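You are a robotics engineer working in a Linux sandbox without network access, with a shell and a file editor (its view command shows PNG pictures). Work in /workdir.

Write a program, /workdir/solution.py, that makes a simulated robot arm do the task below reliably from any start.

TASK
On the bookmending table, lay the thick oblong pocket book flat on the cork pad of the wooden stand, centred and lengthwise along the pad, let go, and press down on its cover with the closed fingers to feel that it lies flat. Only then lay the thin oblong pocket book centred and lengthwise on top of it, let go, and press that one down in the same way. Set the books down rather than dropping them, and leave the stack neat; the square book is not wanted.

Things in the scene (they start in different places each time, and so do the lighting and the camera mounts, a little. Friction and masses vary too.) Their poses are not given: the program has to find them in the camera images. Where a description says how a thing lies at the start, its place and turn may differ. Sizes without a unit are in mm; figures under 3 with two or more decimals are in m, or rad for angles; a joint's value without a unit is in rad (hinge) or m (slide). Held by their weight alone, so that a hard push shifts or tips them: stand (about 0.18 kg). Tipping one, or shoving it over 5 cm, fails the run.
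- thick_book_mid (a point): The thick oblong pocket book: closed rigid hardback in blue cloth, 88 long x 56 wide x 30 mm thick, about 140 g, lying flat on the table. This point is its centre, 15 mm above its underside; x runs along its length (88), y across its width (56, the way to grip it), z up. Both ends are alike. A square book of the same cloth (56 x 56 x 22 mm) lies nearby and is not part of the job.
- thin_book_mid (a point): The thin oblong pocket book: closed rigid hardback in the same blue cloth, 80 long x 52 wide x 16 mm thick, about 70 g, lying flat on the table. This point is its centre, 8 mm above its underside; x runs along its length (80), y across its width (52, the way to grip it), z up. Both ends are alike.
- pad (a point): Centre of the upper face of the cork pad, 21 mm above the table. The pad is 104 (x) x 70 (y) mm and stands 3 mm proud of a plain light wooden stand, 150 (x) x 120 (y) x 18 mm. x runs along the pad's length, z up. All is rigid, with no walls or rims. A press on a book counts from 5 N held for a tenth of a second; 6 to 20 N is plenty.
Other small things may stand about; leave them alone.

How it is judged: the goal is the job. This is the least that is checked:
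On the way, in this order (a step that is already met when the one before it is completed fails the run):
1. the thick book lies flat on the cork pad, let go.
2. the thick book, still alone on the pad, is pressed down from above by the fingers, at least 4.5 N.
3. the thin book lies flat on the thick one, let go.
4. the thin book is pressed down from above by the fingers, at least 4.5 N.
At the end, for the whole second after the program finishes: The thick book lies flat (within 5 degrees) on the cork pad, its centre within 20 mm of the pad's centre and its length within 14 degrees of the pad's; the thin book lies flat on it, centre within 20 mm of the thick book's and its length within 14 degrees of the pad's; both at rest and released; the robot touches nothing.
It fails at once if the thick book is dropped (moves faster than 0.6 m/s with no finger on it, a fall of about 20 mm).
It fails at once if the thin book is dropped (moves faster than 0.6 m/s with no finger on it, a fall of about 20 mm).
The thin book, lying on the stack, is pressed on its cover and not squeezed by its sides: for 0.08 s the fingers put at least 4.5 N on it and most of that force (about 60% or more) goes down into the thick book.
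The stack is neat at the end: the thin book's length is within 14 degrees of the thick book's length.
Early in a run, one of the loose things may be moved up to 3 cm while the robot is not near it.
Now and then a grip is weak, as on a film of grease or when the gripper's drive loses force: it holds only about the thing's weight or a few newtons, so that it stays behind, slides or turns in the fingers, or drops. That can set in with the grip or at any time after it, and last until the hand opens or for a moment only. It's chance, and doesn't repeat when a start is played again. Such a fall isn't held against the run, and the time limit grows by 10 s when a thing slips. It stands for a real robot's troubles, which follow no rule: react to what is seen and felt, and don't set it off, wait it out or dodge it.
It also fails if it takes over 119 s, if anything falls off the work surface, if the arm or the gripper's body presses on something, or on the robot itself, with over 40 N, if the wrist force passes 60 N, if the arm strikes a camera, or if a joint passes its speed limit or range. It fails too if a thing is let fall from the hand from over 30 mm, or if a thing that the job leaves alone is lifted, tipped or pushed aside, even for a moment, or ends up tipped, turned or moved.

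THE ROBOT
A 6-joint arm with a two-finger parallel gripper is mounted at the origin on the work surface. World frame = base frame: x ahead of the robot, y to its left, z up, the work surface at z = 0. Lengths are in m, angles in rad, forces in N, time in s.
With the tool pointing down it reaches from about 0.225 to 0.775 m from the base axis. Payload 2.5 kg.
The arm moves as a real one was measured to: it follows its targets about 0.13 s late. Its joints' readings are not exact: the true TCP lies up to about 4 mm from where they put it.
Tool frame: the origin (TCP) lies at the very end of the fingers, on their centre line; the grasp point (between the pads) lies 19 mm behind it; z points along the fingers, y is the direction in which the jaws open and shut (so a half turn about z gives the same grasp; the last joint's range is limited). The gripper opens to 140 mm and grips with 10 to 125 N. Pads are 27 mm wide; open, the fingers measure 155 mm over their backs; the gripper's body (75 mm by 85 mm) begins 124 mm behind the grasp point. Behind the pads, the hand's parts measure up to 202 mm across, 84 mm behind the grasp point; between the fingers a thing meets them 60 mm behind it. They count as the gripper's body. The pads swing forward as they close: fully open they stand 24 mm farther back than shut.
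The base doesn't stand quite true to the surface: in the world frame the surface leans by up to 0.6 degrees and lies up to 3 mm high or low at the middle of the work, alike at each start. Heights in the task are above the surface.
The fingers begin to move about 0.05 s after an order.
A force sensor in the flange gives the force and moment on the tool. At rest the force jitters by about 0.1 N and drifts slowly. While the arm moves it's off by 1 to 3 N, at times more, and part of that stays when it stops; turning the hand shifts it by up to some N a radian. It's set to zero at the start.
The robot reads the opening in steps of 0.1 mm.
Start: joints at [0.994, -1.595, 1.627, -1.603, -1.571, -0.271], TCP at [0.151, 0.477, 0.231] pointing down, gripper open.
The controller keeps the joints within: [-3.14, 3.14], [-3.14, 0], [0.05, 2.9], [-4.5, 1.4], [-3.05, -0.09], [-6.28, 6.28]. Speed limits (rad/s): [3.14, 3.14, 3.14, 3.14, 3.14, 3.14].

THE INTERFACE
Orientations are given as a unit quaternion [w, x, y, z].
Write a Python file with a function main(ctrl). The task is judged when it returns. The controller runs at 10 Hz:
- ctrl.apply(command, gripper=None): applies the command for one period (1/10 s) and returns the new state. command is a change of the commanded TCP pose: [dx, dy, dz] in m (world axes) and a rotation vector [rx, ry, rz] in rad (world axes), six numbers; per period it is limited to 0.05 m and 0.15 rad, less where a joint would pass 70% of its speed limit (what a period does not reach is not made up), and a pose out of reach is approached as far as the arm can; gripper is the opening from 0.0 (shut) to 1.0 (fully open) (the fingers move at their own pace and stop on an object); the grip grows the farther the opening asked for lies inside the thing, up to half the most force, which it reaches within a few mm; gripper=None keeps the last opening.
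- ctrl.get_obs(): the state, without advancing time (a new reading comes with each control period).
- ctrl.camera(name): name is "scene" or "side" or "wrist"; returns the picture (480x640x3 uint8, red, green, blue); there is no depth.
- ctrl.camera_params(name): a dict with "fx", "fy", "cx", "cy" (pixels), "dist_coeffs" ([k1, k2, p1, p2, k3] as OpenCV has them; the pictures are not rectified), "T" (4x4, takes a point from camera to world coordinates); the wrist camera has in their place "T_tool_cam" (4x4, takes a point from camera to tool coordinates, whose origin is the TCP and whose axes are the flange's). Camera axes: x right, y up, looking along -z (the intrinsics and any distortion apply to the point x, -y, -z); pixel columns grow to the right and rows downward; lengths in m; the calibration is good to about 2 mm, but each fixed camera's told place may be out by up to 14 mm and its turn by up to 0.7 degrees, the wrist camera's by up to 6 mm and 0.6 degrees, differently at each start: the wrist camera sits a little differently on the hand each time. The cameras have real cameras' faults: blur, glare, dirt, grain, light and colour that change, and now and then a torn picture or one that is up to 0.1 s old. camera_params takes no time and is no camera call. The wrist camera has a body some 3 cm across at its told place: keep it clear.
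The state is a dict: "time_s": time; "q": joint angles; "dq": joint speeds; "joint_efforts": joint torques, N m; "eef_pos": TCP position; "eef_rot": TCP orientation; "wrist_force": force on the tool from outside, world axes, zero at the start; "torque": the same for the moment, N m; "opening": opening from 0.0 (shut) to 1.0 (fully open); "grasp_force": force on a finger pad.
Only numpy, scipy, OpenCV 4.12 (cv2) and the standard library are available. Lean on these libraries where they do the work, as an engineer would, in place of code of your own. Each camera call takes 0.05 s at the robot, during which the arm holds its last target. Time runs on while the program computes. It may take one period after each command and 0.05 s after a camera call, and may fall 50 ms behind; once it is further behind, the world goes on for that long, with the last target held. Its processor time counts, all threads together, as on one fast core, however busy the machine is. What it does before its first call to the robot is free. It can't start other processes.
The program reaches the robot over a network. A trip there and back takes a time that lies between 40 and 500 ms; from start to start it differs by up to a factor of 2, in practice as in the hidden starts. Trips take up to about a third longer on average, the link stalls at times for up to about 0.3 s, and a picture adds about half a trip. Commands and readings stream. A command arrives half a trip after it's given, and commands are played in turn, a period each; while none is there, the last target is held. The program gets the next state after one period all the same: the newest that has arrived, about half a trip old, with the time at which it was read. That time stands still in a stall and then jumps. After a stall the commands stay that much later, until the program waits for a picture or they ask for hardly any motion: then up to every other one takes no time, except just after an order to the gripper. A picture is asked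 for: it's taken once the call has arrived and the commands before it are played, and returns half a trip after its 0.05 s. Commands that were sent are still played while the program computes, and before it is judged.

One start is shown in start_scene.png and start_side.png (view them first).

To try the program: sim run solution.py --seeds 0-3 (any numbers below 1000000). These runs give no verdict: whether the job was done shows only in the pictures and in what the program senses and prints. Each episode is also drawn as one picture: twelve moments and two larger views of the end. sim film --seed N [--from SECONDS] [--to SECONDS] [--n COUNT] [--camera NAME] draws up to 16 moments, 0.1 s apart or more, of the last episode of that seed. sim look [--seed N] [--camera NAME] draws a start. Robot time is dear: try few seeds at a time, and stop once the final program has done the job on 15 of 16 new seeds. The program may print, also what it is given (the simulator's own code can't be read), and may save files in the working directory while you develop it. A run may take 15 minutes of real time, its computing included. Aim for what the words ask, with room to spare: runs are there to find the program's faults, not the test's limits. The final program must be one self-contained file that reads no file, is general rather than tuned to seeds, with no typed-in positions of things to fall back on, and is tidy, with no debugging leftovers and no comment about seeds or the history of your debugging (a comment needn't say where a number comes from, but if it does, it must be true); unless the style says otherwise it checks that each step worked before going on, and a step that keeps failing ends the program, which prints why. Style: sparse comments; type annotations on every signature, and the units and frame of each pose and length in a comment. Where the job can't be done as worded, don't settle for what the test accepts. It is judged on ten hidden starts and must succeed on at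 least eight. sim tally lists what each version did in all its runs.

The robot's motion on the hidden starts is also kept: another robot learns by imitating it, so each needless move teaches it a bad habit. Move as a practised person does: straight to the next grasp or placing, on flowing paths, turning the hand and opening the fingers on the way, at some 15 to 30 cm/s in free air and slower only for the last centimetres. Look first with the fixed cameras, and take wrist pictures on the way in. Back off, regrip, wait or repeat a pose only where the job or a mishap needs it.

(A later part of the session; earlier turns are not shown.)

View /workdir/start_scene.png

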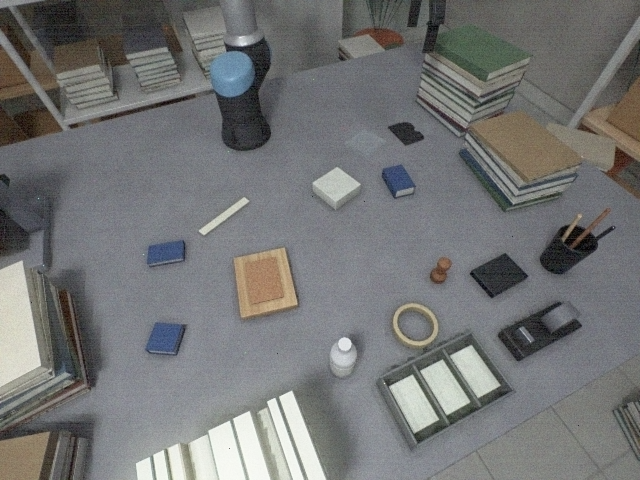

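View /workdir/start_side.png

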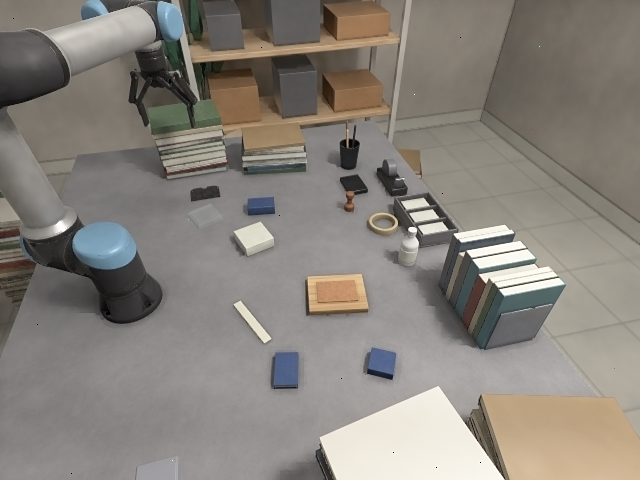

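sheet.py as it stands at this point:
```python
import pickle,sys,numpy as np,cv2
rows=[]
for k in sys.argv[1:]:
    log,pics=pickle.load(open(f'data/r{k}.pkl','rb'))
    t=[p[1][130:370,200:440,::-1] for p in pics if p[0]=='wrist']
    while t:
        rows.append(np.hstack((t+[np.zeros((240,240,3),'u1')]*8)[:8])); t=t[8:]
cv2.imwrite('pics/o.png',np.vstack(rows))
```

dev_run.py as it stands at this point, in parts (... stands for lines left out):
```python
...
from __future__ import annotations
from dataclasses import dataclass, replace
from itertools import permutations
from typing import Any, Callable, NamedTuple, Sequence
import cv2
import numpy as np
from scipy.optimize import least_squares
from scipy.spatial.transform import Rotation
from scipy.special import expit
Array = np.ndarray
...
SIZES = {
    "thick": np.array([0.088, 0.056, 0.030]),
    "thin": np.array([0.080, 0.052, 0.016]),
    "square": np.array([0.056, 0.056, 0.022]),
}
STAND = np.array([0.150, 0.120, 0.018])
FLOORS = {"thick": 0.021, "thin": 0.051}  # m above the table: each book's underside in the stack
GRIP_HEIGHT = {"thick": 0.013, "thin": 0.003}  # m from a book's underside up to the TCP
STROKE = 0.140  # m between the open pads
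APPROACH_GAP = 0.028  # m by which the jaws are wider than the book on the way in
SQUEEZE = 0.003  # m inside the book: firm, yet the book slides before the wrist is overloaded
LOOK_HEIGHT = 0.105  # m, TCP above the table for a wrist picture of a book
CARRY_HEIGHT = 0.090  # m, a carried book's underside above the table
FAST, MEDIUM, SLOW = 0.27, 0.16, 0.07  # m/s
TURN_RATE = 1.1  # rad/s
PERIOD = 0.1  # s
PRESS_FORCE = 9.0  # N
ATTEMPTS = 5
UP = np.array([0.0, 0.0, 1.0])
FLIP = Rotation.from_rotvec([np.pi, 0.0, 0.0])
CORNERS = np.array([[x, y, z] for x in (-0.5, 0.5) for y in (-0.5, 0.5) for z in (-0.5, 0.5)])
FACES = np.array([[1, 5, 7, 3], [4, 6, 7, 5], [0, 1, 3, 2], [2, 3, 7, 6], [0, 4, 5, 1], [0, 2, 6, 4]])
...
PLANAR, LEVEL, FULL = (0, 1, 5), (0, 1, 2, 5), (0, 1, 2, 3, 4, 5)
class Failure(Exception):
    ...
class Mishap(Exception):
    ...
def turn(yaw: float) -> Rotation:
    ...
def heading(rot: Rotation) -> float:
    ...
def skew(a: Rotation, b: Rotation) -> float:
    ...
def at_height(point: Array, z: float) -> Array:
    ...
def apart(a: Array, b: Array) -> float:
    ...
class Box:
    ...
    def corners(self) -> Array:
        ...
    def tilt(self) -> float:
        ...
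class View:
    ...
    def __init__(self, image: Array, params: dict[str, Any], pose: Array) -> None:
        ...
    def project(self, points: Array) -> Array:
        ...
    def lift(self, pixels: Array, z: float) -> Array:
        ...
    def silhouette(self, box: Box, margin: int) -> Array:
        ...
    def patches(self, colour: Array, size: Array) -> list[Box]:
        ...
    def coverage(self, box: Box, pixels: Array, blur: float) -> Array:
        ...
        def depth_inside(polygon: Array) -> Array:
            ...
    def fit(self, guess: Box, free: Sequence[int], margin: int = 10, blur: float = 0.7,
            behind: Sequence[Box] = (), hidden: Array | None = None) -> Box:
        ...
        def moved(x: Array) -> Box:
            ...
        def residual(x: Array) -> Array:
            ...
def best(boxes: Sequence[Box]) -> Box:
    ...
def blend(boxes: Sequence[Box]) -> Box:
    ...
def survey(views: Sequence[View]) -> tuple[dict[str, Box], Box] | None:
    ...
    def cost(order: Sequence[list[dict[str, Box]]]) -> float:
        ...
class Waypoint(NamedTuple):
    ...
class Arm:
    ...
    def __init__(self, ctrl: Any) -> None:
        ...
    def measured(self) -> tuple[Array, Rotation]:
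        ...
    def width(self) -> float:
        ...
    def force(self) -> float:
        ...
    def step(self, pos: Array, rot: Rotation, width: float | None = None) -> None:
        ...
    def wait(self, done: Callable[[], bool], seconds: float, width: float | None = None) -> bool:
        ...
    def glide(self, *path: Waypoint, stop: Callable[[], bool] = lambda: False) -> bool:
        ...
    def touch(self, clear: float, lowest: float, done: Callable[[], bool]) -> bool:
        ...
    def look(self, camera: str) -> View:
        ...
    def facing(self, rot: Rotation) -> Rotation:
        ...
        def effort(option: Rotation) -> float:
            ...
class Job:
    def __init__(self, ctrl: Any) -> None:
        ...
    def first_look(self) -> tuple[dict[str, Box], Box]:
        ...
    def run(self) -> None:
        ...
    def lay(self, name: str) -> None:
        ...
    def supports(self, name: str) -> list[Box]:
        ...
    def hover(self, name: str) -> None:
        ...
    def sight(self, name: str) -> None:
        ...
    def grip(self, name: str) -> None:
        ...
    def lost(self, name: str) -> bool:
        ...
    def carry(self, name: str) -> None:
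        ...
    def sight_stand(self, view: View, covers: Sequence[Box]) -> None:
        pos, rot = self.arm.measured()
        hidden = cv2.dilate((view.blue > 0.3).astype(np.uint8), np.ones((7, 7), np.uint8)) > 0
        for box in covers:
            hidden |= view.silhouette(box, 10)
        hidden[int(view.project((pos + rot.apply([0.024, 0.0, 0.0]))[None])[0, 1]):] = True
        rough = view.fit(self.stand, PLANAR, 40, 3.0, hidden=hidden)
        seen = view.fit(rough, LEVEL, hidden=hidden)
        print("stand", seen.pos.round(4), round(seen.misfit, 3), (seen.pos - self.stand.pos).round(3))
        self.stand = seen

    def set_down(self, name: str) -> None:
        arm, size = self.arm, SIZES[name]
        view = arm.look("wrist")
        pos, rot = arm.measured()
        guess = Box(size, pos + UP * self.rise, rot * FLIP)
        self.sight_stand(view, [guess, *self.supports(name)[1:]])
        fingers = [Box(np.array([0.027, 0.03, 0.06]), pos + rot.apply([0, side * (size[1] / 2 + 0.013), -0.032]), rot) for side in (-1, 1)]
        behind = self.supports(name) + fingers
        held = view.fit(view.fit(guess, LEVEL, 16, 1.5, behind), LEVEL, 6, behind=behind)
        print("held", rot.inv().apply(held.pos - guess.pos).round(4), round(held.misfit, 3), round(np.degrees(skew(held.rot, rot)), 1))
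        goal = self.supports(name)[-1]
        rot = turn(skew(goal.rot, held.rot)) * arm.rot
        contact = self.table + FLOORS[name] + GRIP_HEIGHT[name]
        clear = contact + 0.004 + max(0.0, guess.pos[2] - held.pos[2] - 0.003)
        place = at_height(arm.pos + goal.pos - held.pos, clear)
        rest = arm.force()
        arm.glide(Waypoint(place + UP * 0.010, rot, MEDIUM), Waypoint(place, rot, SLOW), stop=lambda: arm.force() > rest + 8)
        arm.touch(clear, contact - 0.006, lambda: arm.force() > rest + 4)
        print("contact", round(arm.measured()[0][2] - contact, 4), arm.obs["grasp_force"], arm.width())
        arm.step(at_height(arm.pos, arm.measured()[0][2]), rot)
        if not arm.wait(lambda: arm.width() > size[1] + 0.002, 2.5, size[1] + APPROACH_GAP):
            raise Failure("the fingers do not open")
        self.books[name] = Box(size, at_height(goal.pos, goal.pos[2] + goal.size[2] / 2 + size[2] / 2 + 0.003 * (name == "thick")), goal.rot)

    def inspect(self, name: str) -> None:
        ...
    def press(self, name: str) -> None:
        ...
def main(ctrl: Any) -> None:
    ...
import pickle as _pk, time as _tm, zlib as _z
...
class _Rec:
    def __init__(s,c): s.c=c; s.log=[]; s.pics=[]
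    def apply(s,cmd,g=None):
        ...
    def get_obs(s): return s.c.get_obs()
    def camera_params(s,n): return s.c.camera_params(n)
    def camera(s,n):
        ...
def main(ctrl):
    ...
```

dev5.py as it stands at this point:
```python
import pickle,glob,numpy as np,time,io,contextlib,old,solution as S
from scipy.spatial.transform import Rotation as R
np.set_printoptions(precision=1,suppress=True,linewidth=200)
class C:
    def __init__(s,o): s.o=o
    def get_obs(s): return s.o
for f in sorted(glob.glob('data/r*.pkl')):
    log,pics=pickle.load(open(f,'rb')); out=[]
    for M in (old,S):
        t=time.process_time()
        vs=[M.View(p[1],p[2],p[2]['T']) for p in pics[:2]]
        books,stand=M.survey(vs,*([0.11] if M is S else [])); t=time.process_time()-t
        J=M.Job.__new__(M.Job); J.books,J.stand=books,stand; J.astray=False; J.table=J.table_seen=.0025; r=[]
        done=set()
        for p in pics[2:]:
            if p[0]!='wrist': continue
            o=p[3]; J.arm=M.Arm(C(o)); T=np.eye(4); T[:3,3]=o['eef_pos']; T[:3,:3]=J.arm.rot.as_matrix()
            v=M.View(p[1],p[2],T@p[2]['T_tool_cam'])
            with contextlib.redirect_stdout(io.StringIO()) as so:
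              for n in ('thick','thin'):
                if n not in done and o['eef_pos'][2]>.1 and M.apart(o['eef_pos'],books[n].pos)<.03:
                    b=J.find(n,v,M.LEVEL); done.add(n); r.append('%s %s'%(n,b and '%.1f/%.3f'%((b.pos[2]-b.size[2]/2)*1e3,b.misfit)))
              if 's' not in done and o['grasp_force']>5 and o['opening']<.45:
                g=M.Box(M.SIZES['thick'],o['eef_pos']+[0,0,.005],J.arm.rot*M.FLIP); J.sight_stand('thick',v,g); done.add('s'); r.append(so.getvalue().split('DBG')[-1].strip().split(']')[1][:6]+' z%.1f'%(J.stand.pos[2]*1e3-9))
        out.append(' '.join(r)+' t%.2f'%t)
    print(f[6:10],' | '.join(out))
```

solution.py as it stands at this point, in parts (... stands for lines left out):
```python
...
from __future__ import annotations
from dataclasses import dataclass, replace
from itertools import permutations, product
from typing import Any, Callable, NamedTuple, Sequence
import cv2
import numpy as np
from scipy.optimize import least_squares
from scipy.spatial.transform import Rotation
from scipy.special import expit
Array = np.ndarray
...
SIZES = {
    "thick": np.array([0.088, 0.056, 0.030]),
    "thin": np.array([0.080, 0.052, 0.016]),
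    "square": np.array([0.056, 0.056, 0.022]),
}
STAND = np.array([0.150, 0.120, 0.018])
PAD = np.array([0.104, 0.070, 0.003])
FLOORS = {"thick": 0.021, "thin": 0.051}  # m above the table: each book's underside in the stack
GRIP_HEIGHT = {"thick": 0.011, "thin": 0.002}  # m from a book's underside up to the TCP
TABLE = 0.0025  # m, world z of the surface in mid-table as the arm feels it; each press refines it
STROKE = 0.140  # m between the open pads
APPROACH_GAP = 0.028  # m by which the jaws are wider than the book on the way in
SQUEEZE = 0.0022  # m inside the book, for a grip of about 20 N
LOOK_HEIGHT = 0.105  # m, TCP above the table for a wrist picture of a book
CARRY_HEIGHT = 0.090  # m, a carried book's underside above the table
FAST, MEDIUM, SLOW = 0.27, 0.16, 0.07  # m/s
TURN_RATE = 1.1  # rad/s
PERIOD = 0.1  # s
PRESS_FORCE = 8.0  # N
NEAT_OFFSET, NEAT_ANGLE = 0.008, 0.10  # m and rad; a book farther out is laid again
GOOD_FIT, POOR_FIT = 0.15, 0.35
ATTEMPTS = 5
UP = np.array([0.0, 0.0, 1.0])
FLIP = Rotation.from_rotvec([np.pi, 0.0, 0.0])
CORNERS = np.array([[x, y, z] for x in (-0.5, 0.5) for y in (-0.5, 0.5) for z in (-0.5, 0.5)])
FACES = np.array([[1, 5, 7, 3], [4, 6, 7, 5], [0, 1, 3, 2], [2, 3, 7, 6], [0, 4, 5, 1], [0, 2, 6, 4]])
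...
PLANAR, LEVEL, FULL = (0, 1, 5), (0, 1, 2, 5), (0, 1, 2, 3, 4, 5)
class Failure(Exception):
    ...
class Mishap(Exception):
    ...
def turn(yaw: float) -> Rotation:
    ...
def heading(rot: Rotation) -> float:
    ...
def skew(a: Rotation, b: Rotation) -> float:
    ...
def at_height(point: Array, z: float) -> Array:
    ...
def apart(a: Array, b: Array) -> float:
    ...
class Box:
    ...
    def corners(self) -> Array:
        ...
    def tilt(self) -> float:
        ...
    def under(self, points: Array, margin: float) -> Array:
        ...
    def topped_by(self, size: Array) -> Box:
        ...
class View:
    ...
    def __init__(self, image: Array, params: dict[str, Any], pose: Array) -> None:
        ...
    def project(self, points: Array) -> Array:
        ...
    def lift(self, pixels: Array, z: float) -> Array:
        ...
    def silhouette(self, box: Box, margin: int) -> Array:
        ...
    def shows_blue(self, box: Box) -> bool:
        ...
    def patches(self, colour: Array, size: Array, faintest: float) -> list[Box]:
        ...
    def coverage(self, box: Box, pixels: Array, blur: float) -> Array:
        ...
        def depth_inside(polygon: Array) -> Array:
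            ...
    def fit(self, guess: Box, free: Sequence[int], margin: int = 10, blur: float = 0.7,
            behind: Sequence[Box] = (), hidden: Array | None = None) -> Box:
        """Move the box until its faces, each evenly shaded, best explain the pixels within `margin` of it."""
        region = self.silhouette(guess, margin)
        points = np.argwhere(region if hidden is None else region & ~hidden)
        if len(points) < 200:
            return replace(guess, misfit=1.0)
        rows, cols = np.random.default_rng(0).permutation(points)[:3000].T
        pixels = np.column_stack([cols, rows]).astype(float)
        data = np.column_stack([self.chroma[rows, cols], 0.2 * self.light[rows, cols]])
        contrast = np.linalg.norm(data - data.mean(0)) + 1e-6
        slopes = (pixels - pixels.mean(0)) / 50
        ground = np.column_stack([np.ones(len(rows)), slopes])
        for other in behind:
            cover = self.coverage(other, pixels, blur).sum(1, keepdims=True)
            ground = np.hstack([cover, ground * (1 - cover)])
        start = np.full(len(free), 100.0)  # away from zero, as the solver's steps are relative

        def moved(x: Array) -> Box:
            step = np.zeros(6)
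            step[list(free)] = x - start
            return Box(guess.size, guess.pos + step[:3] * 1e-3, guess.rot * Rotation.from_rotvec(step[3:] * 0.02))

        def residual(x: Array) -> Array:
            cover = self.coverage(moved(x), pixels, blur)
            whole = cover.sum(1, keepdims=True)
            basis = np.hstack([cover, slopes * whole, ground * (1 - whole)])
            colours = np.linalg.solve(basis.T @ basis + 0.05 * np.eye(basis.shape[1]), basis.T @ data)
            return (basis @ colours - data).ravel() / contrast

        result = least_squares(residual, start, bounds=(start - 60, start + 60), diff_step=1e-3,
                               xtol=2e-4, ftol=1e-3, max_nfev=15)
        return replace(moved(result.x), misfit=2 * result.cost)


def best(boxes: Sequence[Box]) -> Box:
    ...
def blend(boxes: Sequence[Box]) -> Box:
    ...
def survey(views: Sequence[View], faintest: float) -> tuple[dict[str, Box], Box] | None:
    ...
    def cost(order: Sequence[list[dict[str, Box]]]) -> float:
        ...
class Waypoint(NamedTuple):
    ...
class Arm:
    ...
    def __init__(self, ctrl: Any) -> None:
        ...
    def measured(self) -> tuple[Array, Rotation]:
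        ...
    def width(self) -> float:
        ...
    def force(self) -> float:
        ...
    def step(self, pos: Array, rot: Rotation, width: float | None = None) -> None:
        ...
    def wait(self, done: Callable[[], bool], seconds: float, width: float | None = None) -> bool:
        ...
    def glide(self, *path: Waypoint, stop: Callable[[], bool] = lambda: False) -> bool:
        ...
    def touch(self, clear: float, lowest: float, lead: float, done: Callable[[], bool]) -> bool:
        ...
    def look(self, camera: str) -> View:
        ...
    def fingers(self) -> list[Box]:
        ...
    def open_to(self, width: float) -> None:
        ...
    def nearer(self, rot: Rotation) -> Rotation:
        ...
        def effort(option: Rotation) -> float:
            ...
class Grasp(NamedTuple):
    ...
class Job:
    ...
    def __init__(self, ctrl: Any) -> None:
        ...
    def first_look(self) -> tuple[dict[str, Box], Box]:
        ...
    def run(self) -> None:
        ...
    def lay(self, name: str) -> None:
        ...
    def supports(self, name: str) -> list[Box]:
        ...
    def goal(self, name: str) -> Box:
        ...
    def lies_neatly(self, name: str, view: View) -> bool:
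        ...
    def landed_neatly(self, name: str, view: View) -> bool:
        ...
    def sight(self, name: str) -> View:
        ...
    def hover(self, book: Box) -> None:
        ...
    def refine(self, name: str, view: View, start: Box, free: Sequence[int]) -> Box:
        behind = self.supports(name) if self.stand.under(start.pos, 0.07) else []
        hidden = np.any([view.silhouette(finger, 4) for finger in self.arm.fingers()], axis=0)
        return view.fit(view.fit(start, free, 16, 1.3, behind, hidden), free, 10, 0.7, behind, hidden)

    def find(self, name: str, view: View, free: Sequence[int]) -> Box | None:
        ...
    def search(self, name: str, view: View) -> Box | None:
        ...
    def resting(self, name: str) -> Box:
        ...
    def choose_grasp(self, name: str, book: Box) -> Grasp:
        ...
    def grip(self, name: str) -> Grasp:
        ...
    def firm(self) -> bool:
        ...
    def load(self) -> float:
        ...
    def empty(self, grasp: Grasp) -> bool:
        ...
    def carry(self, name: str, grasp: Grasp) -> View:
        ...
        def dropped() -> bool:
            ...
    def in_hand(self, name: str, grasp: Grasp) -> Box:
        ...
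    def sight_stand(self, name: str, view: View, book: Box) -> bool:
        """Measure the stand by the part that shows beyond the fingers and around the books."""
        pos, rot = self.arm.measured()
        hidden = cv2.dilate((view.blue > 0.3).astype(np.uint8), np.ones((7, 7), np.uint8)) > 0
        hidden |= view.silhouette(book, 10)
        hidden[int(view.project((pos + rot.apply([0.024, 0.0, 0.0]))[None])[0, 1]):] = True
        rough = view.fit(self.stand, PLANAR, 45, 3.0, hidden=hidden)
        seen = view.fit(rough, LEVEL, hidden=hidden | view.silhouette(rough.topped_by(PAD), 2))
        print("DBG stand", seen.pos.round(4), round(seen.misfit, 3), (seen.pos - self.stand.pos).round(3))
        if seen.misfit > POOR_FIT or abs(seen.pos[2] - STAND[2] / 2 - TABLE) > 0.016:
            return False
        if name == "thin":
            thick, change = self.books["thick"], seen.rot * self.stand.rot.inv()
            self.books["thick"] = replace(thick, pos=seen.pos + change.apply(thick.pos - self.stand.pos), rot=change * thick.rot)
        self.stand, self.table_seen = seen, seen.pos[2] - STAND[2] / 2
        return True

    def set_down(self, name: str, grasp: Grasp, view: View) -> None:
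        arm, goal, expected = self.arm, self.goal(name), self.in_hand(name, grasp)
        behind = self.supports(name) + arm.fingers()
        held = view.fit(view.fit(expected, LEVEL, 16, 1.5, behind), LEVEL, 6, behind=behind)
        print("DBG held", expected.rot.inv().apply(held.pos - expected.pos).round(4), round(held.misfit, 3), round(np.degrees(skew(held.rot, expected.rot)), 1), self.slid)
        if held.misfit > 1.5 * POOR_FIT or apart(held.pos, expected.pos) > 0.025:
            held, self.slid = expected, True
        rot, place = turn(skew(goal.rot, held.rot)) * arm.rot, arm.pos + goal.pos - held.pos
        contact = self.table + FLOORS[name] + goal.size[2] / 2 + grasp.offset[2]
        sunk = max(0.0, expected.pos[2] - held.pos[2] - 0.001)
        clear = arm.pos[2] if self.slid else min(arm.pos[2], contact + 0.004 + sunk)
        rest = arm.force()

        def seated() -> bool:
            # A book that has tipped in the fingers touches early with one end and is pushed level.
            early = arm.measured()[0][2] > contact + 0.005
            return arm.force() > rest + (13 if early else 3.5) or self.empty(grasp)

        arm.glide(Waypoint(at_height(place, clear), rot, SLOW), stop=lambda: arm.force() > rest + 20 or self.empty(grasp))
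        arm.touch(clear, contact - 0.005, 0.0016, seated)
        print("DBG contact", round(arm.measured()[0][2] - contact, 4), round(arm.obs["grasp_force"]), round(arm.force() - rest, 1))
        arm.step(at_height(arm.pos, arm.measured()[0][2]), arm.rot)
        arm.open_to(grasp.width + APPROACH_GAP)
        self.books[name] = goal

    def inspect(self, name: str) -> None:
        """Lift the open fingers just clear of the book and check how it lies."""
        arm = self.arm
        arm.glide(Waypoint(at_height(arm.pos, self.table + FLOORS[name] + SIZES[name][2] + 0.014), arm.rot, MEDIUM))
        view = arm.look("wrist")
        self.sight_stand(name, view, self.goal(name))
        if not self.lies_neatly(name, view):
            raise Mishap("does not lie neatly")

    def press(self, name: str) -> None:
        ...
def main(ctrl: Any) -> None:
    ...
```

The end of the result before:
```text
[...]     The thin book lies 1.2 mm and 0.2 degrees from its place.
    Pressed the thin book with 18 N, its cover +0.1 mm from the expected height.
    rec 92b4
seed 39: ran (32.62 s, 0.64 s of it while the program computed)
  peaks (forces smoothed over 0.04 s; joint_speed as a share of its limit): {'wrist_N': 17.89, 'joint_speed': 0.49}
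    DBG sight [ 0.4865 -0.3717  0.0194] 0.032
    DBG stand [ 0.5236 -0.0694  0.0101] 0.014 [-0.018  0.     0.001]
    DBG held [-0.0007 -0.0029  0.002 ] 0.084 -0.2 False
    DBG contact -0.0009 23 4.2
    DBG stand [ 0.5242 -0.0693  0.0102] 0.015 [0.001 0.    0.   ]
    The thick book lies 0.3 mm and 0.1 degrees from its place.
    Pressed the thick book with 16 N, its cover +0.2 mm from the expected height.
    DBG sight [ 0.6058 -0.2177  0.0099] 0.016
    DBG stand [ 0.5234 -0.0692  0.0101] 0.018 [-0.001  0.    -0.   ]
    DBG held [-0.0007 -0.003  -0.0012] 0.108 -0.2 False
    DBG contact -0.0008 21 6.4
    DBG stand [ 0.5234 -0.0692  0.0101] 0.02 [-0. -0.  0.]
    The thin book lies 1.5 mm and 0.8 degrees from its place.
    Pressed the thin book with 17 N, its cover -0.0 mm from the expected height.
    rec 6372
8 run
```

```bash
cd /workdir; python3 sheet.py cf99 d43e 134e a7f6; cat > dev6.py <<'E'
import pickle,glob,numpy as np,time,cv2
from solution import *
np.set_printoptions(precision=1,suppress=True,linewidth=200)
class C:
    def __init__(s,o): s.o=o
    def get_obs(s): return s.o
for k in 'cf99 d43e 134e a7f6 a211 92b4 fc1d c65b 64db 116c'.split():
    log,pics=pickle.load(open(f'data/r{k}.pkl','rb'))
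    p=next(p for p in pics if p[0]=='wrist' and p[3]['grasp_force']>5); o=p[3]; arm=Arm(C(o)); T=np.eye(4); T[:3,3]=o['eef_pos']; T[:3,:3]=arm.rot.as_matrix()
    view=View(p[1],p[2],T@p[2]['T_tool_cam']); book=Box(SIZES['thick'],arm.pos+[0,0,.005],arm.rot*FLIP)
    hidden = cv2.dilate((view.blue > 0.3).astype(np.uint8), np.ones((7, 7), np.uint8)) > 0
    hidden |= view.silhouette(book, 10)
    hidden[int(view.project((arm.pos + arm.rot.apply([0.024, 0.0, 0.0]))[None])[0, 1]):] = True
    b=Box(STAND,at_height(arm.pos,.0115),turn(heading(arm.rot))); r=[]
    for m,bl in ((55,3),(25,1.5),(10,.7),(10,.7)):
        b=view.fit(b,PLANAR,m,bl,hidden=hidden if m>10 else hidden|view.silhouette(b.topped_by(PAD),2)); r.append('%s %.2f'%((b.pos[:2])*1e3,b.misfit))
    b=view.fit(b,LEVEL,hidden=hidden|view.silhouette(b.topped_by(PAD),2))
    print(k,*r,b.pos*1e3,round(b.misfit,3), arm.rot.inv().apply(b.pos-arm.pos)[:2]*1e3)
E
OMP_NUM_THREADS=1 python3 dev6.py
```

View /workdir/pics/o.png

```text
cf99 [581.7  28.9] 0.11 [582.9  30.2] 0.05 [583.   31.2] 0.03 [583.8  31. ] 0.03 [587.1  24.6  -7.3] 0.03 [-29.3 -34.5]
d43e [629.5   2.3] 0.49 [623.9   0.7] 0.22 [622.5   0.9] 0.19 [622.2   0.8] 0.20 [622.    0.7  11.2] 0.192 [-20.5   1. ]
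134e [494.2 -63.9] 0.21 [484.9 -71.4] 0.12 [480.4 -71.7] 0.07 [480.2 -71.5] 0.07 [480.6 -72.3  13.3] 0.069 [-26.7 -49. ]
a7f6 [593.2  92. ] 0.62 [589.4  91.4] 0.33 [585.1  91.1] 0.20 [583.9  90.8] 0.20 [582.6  90.1   6.1] 0.184 [-22.7   2.5]
a211 [531.2 -70.2] 0.21 [528.5 -69.4] 0.22 [526.8 -68.8] 0.24 [526.3 -68.7] 0.25 [525.4 -68.2   9. ] 0.241 [-12.2   7.5]
92b4 [ 436.2 -101.3] 0.06 [ 436.3 -101.4] 0.04 [ 436.5 -101.4] 0.02 [ 436.5 -101.4] 0.02 [ 436.4 -101.3   12.1] 0.016 [23.6 23.7]
fc1d [549.  132.7] 0.12 [547.1 132.7] 0.10 [547.  132.8] 0.04 [547.1 132.7] 0.04 [547.5 132.9   9. ] 0.035 [47.9 11.8]
c65b [515.8  42.2] 0.04 [514.6  42.9] 0.03 [513.6  42.8] 0.03 [513.6  42.9] 0.03 [513.3  41.9   6.9] 0.016 [-18.6  25.2]
64db [462.4  99.4] 0.28 [474.8  96. ] 0.13 [476.2  96. ] 0.09 [476.3  96.1] 0.08 [476.5  96.3  10.3] 0.083 [-26.6   9.4]
116c [625.1 -13. ] 0.13 [625.6 -13.2] 0.13 [625.7 -12.9] 0.15 [625.7 -12.8] 0.15 [625.5 -13.   15.8] 0.115 [ 9.8 -6.2]
```

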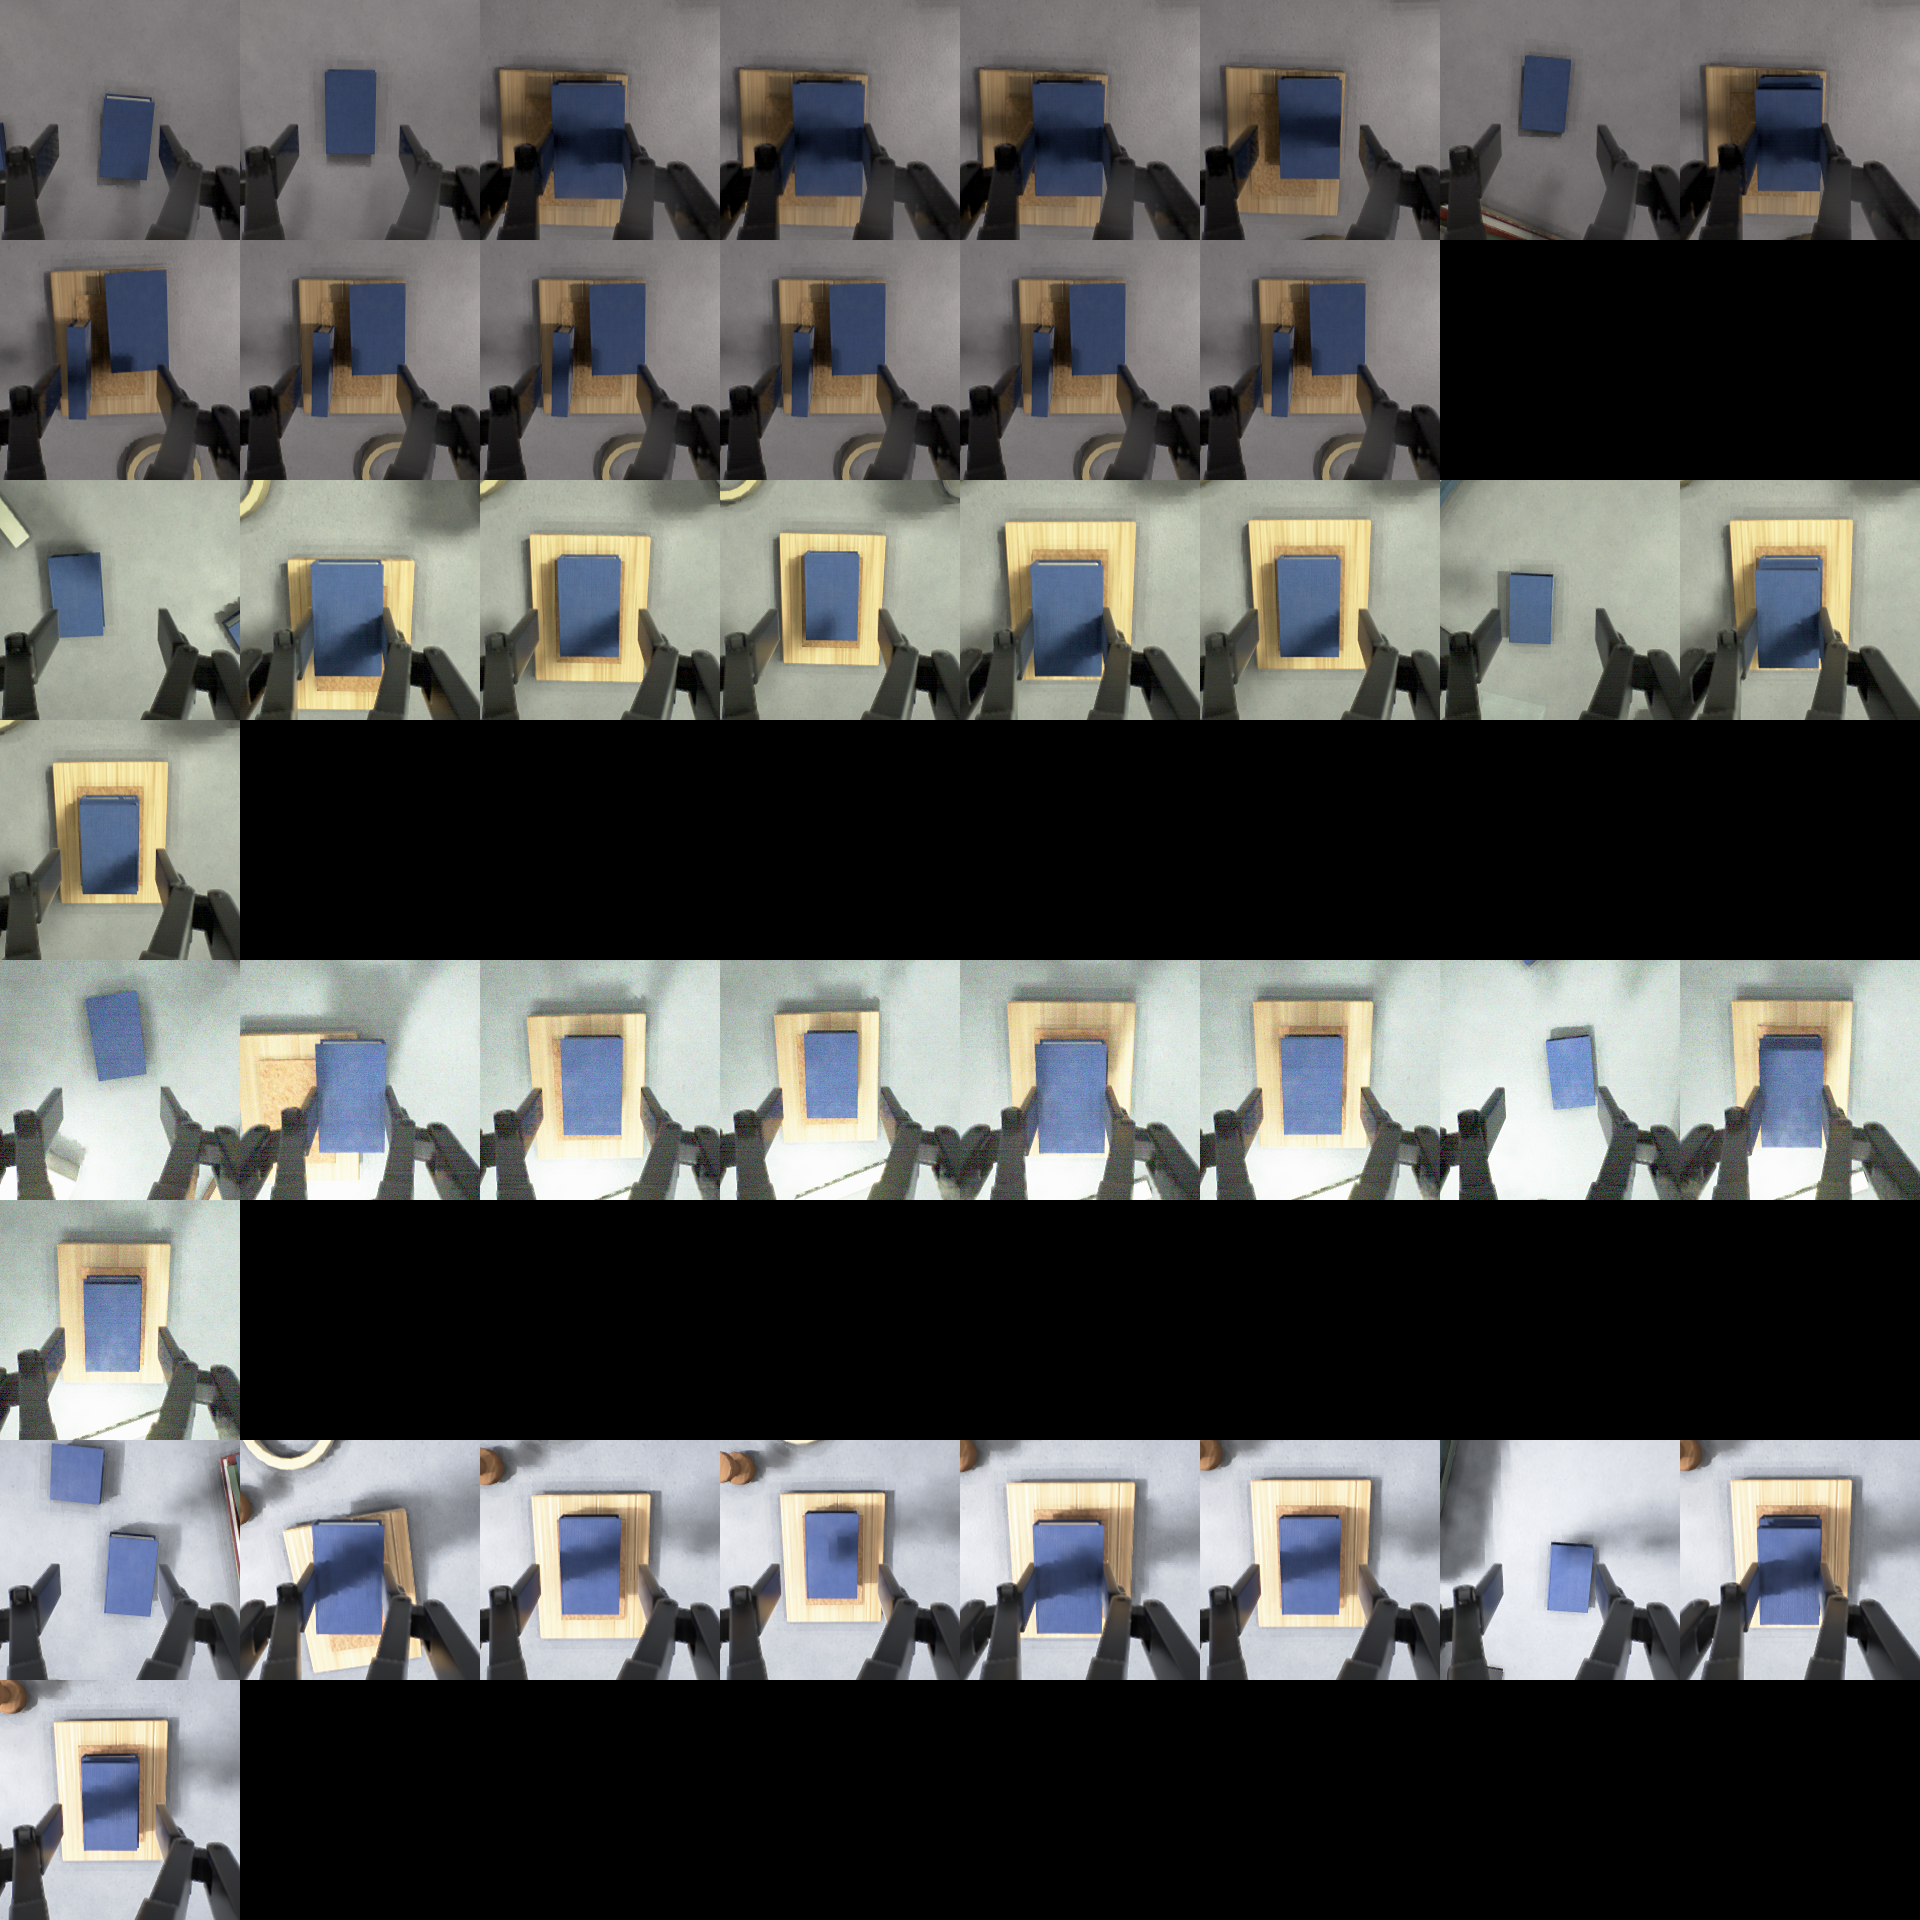

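```bash
cd /workdir; python3 - <<'E'
s=open('solution.py').read()
def rep(a,b):
    global s
    assert s.count(a)==1,a
    s=s.replace(a,b)
rep('''hidden: Array | None = None) -> Box:
        """Move the box until its faces, each evenly shaded, best explain the pixels within `margin` of it."""''','''hidden: Array | None = None, plain: bool = False) -> Box:
        """Move the box until its faces, each evenly shaded, best explain the pixels within `margin` of it.

        A `plain` box has one colour all over, which lets it find its way from farther off.
        """''')
rep('''            basis = np.hstack([cover, slopes * whole, ground * (1 - whole)])''','''            basis = np.hstack(([whole] if plain else [cover, slopes * whole]) + [ground * (1 - whole)])''')
i,j=s.index('        rough = view.fit(self.stand'),s.index('        print("DBG stand"')
s=s[:i]+'''        seen = replace(self.stand, pos=at_height(self.stand.pos, self.table_seen + STAND[2] / 2))
        for margin, blur in ((50, 3.0), (20, 1.2)):
            seen = view.fit(seen, PLANAR, margin, blur, hidden=hidden, plain=True)
        hidden |= view.silhouette(seen.topped_by(PAD), 2)
        seen = view.fit(seen, PLANAR, hidden=hidden, plain=True)
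'''+s[j:]
rep('''        if seen.misfit > POOR_FIT or abs(seen.pos[2] - STAND[2] / 2 - TABLE) > 0.016:''','''        if seen.misfit > POOR_FIT or np.median(view.wood[view.silhouette(seen, 1) & ~hidden]) < 0.05:''')
rep('self.stand, self.table_seen = seen, seen.pos[2] - STAND[2] / 2','self.stand = seen')
rep('''        self.sight_stand(name, view, self.goal(name))
        if not self.lies_neatly(name, view):
            raise Mishap("does not lie neatly")''','''        if not (self.sight_stand(name, view, self.goal(name)) and self.lies_neatly(name, view)):
            raise Mishap("is not seen to lie neatly")''')
rep('held.pos[2] - 0.001)','held.pos[2] - 0.003)')
rep('view.fit(view.fit(start, free, 16, 1.3, behind, hidden), free','view.fit(view.fit(start, free, 16, 1.3, behind, hidden), free')
open('solution.py','w').write(s)
E
cat > dev7.py <<'E'
import pickle,glob,numpy as np,time,cv2,io,contextlib
from solution import *
np.set_printoptions(precision=1,suppress=True,linewidth=200)
class C:
    def __init__(s,o): s.o=o
    def get_obs(s): return s.o
def setup(p,start,ts):
    o=p[3]; J=Job.__new__(Job); arm=J.arm=Arm(C(o)); T=np.eye(4); T[:3,3]=o['eef_pos']; T[:3,:3]=arm.rot.as_matrix()
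    view=View(p[1],p[2],T@p[2]['T_tool_cam']); J.table_seen=ts
    J.stand=start or Box(STAND,arm.pos,turn(heading(arm.rot))); return J,view
for f in sorted(glob.glob('data/r*.pkl')):
    log,pics=pickle.load(open(f,'rb')); W=[p for p in pics if p[0]=='wrist']
    i=next((i for i,p in enumerate(W) if p[3]['grasp_force']>5 and p[3]['opening']<.45),None)
    if i is None: continue
    J,v=setup(W[i],None,.003); r=[]
    with contextlib.redirect_stdout(io.StringIO()):
        t=time.process_time(); a=J.sight_stand('thick',v,Box(SIZES['thick'],J.arm.pos+[0,0,.005],J.arm.rot*FLIP)); t=time.process_time()-t
        s1=J.stand; off=J.arm.rot.inv().apply(s1.pos-J.arm.pos)[:2]*1e3
        J,v=setup(W[i+1],s1,.003); b=J.sight_stand('thick',v,Box(SIZES['thick'],at_height(J.arm.pos,.039),J.arm.rot*FLIP))
    print(f[6:10],a,b,off,'%.3f %.3f'%(s1.misfit,J.stand.misfit),(J.stand.pos-s1.pos)[:2]*1e3,'%.1f'%np.degrees(skew(s1.rot,J.stand.rot)),'%.2f'%t)
E
OMP_NUM_THREADS=1 python3 dev7.py
```

```text
086a True True [-7.6  6.9] 0.079 0.082 [ 0.7 -0.3] -0.3 0.03
116c True True [ 9.8 -6.3] 0.166 0.156 [-0.1  0. ] -0.1 0.03
134e False False [0. 0.] 1.000 1.000 [0. 0.] 0.0 0.07
21e5 True True [1.  2.3] 0.021 0.041 [-0.1  0.4] -0.0 0.03
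2f9a True True [-22.  -3.] 0.098 0.100 [1.6 0.4] -0.1 0.03
3b7a True True [-8.8 -0.9] 0.123 0.108 [-0.3  0.3] 0.0 0.03
3e3c True True [-9.7  3.4] 0.034 0.033 [ 3.  -0.2] -0.2 0.03
3f61 True True [-21.8  -5.6] 0.055 0.050 [-0.5 -0.2] 0.1 0.03
40df True True [-6.8 10.4] 0.099 0.100 [-0.3  0.4] -0.1 0.03
42f9 True True [-25.1   1.2] 0.126 0.079 [-0.   0.1] -0.1 0.03
4ba4 True True [4.  5.4] 0.060 0.056 [-0.2  0.2] 0.3 0.03
6372 True True [-19.2   3.2] 0.020 0.022 [ 1.1 -0.1] 0.0 0.03
64db True True [-29.5  11.6] 0.121 0.144 [-2.6 -1.1] 1.0 0.04
76b5 True True [-6.8  1.5] 0.084 0.072 [1.  0.2] -0.2 0.03
92b4 True True [23.6 23.8] 0.021 0.023 [0.3 0.4] 0.0 0.03
93a7 True True [ 2.  -8.7] 0.027 0.028 [0.3 0. ] 0.0 0.03
a211 True True [-25.1   6.4] 0.058 0.040 [ 1.7 -0.5] -0.0 0.04
a35d True True [7.2 5.4] 0.043 0.039 [ 0.6 -0.3] -0.0 0.03
a7f6 True True [-33.8   4.4] 0.148 0.170 [ 1.  -0.8] -0.1 0.03
b5a0 True True [-25.8   1.1] 0.130 0.068 [-0.6 -0.3] 0.1 0.03
c65b True True [-19.7  23.8] 0.040 0.054 [ 0.6 -1.2] -0.0 0.04
cf4f True True [1.4 8.6] 0.091 0.091 [-0.2  0. ] 0.0 0.02
cf99 False False [0. 0.] 1.000 1.000 [0. 0.] 0.0 0.07
d43e True True [-34.4  -0.4] 0.065 0.051 [ 0.9 -0. ] -0.0 0.03
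d488 True True [ -0.  -16.8] 0.106 0.101 [ 0.1 -0. ] -0.1 0.03
db25 True True [-15.7   8.2] 0.161 0.175 [-0.2  0.2] -0.0 0.03
dd46 True True [10.4 -5.7] 0.121 0.114 [0.9 0. ] 0.0 0.02
f59f True True [-5.6 -9.6] 0.041 0.032 [ 0.3 -0.3] -0.1 0.03
fa13 True True [-7.7 21. ] 0.024 0.070 [0.3 1.1] -0.2 0.03
fb28 True True [-9.2 15.4] 0.161 0.124 [-0.5 -0.1] 0.3 0.03
fbcb True True [-10.9   2.9] 0.035 0.084 [ 0.6 -0. ] -0.1 0.03
fc1d True True [47.4 11.5] 0.103 0.094 [ 0.4 -0.7] -0.1 0.05
```

```bash
cd /workdir; python3 - <<'E'
s=open('solution.py').read()
i,j=s.index('        seen = replace(self.stand, pos'),s.index('        print("DBG stand"')
s=s[:i]+'''        last = replace(self.stand, pos=at_height(self.stand.pos, self.table_seen + STAND[2] / 2))
        votes = np.where(hidden, 0.0, np.tanh((view.wood - 0.12) / 0.05)).astype(np.float32)
        overlap = cv2.filter2D(votes, -1, view.silhouette(last, 1).astype(np.float32), anchor=(320, 240), borderType=cv2.BORDER_CONSTANT)
        shift = np.array(cv2.minMaxLoc(overlap[170:311, 250:391])[3]) - 70
        seen = replace(last, pos=view.lift(view.project(last.pos[None]) + shift, last.pos[2])[0])
        seen = view.fit(seen, PLANAR, 25, 1.5, hidden=hidden, plain=True)
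        hidden |= view.silhouette(seen.topped_by(PAD), 2)
        seen = view.fit(seen, PLANAR, hidden=hidden, plain=True)
'''+s[j:]
s=s.replace('''        votes = np.where(hidden, 0.0, np.tanh((view.wood - 0.12) / 0.05)).astype(np.float32)
        overlap = cv2.filter2D(votes, -1, view.silhouette(last, 1).astype(np.float32), anchor=(320, 240), borderType=cv2.BORDER_CONSTANT)
        shift = np.array(cv2.minMaxLoc(overlap[170:311, 250:391])[3]) - 70
''','''        votes = np.pad(np.where(hidden, 0.0, np.tanh((view.wood - 0.12) / 0.05)), 70).astype(np.float32)
        overlap = cv2.matchTemplate(votes, view.silhouette(last, 1).astype(np.float32), cv2.TM_CCORR)
        shift = np.array(cv2.minMaxLoc(overlap)[3]) - 70
''')
open('solution.py','w').write(s)
E
OMP_NUM_THREADS=1 python3 dev7.py
```

```text
086a True True [-7.5  7. ] 0.079 0.082 [ 0.7 -0.2] -0.2 0.04
116c True True [ 9.8 -6.2] 0.162 0.155 [0.1 0.2] 0.2 0.02
134e True True [-29.  -50.7] 0.091 0.112 [0.2 2.7] -0.1 0.03
21e5 True True [1.  2.2] 0.021 0.039 [-0.1  0.3] 0.1 0.03
2f9a True True [-22.  -3.] 0.097 0.100 [1.6 0.4] -0.1 0.03
3b7a True True [-8.8 -0.9] 0.126 0.108 [-0.2  0.3] -0.0 0.03
3e3c True True [-9.7  3.4] 0.034 0.033 [ 3.  -0.2] -0.2 0.03
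3f61 True True [-21.8  -5.7] 0.054 0.046 [-0.5 -0.1] 0.1 0.03
40df True True [-6.8 10.4] 0.100 0.096 [-0.2  0.3] 0.0 0.04
42f9 True True [-25.    1.2] 0.125 0.079 [0.  0.1] -0.2 0.03
4ba4 True True [4.  5.3] 0.064 0.056 [-0.1  0.1] 0.2 0.03
6372 True True [-19.2   3.2] 0.021 0.022 [ 1.1 -0.1] -0.0 0.04
64db True True [-29.4  11.6] 0.121 0.150 [-2.5 -1.1] 0.9 0.03
76b5 True True [-6.7  1.5] 0.084 0.072 [0.9 0.2] -0.1 0.03
92b4 True True [23.6 23.8] 0.021 0.024 [0.3 0.4] 0.0 0.03
93a7 True True [ 2.  -8.7] 0.026 0.028 [0.3 0. ] -0.0 0.03
a211 True True [-25.1   6.4] 0.058 0.040 [ 1.7 -0.5] -0.0 0.03
a35d True True [7.2 5.4] 0.043 0.038 [ 0.7 -0.4] -0.0 0.03
a7f6 True True [-33.8   4.5] 0.148 0.168 [ 1.  -0.7] -0.1 0.03
b5a0 True True [-25.8   1.1] 0.130 0.068 [-0.6 -0.3] 0.1 0.03
c65b True True [-19.6  23.6] 0.040 0.054 [ 0.6 -1.3] 0.1 0.03
cf4f True True [1.3 8.6] 0.094 0.090 [-0.3 -0.1] 0.1 0.03
cf99 True True [-28.2 -29.3] 0.101 0.103 [-0.  0.] 0.0 0.03
d43e True True [-34.4  -0.4] 0.065 0.050 [0.9 0. ] 0.0 0.02
d488 True True [ -0.  -16.8] 0.105 0.102 [ 0.1 -0.1] -0.1 0.03
db25 True True [-15.7   8.2] 0.161 0.178 [-0.2  0.1] 0.0 0.03
dd46 True True [10.4 -5.7] 0.121 0.115 [ 0.9 -0.2] 0.1 0.03
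f59f True True [-5.5 -9.5] 0.039 0.033 [ 0.4 -0.2] -0.1 0.03
fa13 True True [-7.7 20.9] 0.025 0.067 [0.3 1.1] -0.2 0.03
fb28 True True [-9.2 15.4] 0.161 0.123 [-0.5 -0.2] 0.3 0.03
fbcb True True [-10.9   2.9] 0.035 0.083 [ 0.6 -0. ] -0.1 0.03
fc1d True True [47.5 11.4] 0.107 0.094 [ 0.4 -0.7] -0.1 0.03
```

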